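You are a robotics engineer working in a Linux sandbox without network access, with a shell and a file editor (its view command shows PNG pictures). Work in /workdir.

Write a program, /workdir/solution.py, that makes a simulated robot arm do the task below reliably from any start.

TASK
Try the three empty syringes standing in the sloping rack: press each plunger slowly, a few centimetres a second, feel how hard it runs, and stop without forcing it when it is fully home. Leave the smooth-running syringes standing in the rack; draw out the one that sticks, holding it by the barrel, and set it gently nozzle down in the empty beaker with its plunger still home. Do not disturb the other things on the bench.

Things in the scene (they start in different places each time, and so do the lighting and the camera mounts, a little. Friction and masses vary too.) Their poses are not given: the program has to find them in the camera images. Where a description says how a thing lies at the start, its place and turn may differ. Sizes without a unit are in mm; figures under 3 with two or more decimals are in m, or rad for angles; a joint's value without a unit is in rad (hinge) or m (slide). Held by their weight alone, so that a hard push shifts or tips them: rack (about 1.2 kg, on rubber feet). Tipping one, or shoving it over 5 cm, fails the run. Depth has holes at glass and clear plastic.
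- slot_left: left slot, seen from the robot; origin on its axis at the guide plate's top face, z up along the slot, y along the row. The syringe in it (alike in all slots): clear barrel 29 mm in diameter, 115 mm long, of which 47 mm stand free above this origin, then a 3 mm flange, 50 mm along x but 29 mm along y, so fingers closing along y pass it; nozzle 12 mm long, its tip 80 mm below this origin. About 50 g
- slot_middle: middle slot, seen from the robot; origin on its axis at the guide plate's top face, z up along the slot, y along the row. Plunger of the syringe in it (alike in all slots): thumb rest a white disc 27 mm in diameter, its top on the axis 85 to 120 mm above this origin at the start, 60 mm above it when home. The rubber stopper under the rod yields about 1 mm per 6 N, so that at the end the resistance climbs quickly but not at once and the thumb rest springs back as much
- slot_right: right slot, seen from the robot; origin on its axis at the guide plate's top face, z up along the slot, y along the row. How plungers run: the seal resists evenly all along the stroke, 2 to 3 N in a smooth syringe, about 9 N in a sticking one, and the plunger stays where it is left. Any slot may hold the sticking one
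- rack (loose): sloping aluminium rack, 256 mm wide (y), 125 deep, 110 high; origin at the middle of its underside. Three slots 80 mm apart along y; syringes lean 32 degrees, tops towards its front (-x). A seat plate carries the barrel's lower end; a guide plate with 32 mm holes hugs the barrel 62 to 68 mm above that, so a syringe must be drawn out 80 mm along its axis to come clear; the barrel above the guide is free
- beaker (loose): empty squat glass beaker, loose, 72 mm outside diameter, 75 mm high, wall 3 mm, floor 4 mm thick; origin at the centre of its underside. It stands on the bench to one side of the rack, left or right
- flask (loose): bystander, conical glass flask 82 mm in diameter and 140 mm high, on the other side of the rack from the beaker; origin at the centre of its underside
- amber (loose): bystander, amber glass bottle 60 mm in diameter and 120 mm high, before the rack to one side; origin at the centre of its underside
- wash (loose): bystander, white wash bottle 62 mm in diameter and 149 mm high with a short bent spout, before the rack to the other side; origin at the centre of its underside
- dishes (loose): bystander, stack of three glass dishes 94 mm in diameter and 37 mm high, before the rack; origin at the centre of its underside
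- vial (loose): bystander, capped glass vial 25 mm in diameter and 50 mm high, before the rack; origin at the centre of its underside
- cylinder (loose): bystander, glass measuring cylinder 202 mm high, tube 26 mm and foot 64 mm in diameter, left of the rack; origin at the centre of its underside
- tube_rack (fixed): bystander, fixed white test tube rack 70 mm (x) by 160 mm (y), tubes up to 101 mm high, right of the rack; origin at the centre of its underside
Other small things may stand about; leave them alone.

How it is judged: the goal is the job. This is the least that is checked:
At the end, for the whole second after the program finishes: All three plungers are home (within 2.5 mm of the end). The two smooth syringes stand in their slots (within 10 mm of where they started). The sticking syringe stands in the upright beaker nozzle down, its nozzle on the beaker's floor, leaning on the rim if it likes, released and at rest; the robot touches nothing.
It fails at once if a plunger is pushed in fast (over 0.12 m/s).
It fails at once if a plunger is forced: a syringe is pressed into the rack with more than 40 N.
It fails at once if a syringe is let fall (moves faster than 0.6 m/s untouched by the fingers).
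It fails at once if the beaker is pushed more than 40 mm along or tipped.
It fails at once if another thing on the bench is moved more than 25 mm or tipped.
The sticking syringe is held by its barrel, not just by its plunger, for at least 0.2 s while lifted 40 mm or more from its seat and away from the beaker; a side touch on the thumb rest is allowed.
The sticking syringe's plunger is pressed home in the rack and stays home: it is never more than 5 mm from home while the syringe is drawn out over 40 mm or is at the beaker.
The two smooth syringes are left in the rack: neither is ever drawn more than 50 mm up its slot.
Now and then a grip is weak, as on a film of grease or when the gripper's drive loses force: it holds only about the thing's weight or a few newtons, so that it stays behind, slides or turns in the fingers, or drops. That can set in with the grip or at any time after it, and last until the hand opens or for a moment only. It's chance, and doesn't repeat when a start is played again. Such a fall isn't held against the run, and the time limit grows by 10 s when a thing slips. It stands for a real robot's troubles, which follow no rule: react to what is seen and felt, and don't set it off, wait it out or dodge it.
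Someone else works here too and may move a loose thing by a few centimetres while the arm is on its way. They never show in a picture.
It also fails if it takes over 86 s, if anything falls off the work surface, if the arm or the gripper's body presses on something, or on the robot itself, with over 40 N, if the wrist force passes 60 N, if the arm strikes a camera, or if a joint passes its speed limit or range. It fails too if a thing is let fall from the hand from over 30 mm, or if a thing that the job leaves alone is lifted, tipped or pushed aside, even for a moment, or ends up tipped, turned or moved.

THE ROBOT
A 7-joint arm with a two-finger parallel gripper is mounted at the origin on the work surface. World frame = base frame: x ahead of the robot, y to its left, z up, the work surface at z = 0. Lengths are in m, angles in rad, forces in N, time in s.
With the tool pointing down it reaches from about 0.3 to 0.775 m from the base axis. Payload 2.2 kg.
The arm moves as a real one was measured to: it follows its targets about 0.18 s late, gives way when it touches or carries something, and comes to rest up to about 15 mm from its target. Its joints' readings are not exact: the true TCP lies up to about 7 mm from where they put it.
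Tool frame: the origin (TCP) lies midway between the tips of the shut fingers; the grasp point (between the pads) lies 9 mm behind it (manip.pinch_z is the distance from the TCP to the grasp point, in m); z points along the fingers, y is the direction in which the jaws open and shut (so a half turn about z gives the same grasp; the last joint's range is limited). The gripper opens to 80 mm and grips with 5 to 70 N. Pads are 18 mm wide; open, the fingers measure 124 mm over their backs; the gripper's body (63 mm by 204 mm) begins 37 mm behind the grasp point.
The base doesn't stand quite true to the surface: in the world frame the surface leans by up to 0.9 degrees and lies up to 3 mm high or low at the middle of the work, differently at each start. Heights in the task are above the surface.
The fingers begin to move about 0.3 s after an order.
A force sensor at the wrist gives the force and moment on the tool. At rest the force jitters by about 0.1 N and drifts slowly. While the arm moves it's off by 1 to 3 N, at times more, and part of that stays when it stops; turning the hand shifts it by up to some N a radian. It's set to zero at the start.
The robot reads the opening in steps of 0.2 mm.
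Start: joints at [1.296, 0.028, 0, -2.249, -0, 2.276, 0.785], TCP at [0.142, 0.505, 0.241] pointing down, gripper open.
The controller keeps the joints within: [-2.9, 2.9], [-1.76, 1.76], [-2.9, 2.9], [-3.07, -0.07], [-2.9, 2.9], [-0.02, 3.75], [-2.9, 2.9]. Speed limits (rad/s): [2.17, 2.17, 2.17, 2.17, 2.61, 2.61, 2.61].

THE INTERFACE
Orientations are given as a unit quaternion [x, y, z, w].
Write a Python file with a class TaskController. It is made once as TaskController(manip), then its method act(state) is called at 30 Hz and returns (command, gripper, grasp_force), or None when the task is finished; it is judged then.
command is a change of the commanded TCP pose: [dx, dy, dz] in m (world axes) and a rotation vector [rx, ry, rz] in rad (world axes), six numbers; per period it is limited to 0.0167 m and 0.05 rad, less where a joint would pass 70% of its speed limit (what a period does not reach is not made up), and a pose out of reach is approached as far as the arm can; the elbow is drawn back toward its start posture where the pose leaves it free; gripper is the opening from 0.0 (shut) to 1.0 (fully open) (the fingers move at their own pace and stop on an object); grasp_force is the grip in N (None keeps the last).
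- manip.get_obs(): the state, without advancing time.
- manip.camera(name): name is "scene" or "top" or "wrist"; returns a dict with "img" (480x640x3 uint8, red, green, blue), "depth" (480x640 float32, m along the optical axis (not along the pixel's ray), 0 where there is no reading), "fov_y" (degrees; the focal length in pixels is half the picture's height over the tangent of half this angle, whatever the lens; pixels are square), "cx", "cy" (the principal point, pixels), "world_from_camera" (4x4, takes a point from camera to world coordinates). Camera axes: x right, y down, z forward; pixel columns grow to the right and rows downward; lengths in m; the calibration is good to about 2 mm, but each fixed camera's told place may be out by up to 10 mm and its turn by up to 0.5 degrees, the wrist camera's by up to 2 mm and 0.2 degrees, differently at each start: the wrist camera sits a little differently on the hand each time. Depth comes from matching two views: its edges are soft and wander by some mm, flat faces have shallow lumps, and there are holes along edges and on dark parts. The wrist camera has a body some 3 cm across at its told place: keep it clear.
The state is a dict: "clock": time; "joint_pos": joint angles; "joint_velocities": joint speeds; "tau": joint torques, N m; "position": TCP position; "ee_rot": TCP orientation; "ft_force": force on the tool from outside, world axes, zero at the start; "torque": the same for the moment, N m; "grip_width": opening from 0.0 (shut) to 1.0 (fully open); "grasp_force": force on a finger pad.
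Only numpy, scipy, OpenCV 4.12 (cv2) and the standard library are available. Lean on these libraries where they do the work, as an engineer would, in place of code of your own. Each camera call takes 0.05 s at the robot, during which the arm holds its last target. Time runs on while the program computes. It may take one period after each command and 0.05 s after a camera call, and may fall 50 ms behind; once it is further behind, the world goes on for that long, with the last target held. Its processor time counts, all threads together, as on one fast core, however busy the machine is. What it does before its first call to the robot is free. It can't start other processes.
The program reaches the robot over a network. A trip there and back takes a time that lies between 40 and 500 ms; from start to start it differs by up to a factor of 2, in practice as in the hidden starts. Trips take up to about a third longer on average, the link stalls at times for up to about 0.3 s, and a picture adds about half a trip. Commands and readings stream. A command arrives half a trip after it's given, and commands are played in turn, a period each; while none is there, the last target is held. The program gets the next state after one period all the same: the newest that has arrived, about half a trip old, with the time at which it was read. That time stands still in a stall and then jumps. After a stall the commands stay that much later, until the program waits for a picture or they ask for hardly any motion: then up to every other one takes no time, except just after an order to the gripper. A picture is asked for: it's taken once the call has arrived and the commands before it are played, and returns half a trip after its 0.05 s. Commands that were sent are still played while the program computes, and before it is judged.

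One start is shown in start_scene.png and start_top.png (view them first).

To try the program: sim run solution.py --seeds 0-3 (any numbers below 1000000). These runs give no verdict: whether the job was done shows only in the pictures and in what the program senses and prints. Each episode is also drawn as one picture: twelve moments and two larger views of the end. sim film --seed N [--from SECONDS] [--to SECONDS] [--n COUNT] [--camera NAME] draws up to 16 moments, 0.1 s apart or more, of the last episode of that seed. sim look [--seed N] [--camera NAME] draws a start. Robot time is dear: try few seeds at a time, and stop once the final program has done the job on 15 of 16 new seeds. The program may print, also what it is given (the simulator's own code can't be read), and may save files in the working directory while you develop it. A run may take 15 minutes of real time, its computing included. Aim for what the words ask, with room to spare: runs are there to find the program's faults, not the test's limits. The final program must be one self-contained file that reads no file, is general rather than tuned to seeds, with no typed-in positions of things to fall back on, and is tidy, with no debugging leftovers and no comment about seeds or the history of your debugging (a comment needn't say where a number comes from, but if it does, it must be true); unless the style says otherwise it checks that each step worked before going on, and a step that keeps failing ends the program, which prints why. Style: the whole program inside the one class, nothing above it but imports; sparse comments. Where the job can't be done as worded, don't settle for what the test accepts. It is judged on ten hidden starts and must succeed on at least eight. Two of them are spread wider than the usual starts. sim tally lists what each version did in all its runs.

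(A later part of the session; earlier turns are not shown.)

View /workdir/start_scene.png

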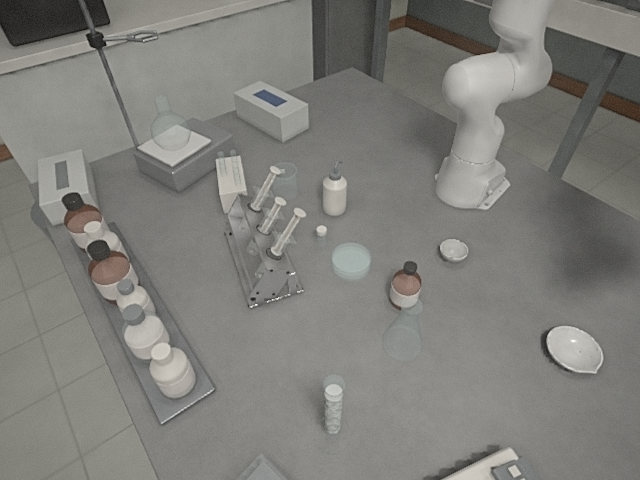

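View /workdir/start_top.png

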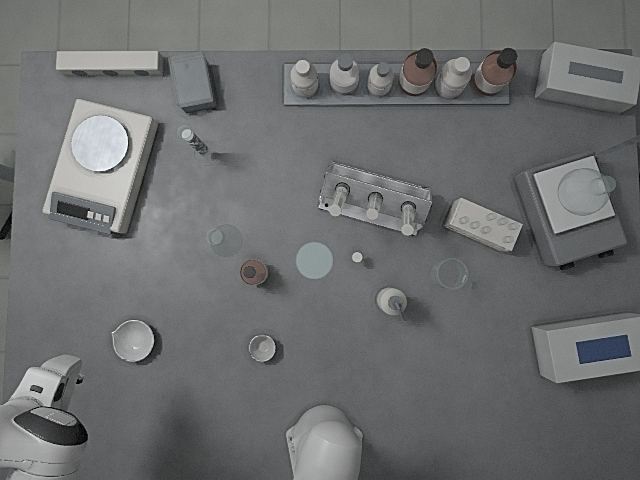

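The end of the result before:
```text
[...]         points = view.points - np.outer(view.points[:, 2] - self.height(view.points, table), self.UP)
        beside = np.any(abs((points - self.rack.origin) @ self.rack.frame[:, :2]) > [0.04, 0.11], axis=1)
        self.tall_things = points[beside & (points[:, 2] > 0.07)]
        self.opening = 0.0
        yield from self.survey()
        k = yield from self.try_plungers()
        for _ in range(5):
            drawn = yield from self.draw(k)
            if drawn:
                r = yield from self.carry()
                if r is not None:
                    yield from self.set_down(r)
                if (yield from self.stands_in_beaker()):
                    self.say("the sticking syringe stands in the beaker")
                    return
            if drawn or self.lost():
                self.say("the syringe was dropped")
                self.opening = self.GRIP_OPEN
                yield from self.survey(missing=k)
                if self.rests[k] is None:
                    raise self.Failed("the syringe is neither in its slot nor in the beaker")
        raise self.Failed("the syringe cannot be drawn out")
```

View /workdir/pics/part_1_7.png

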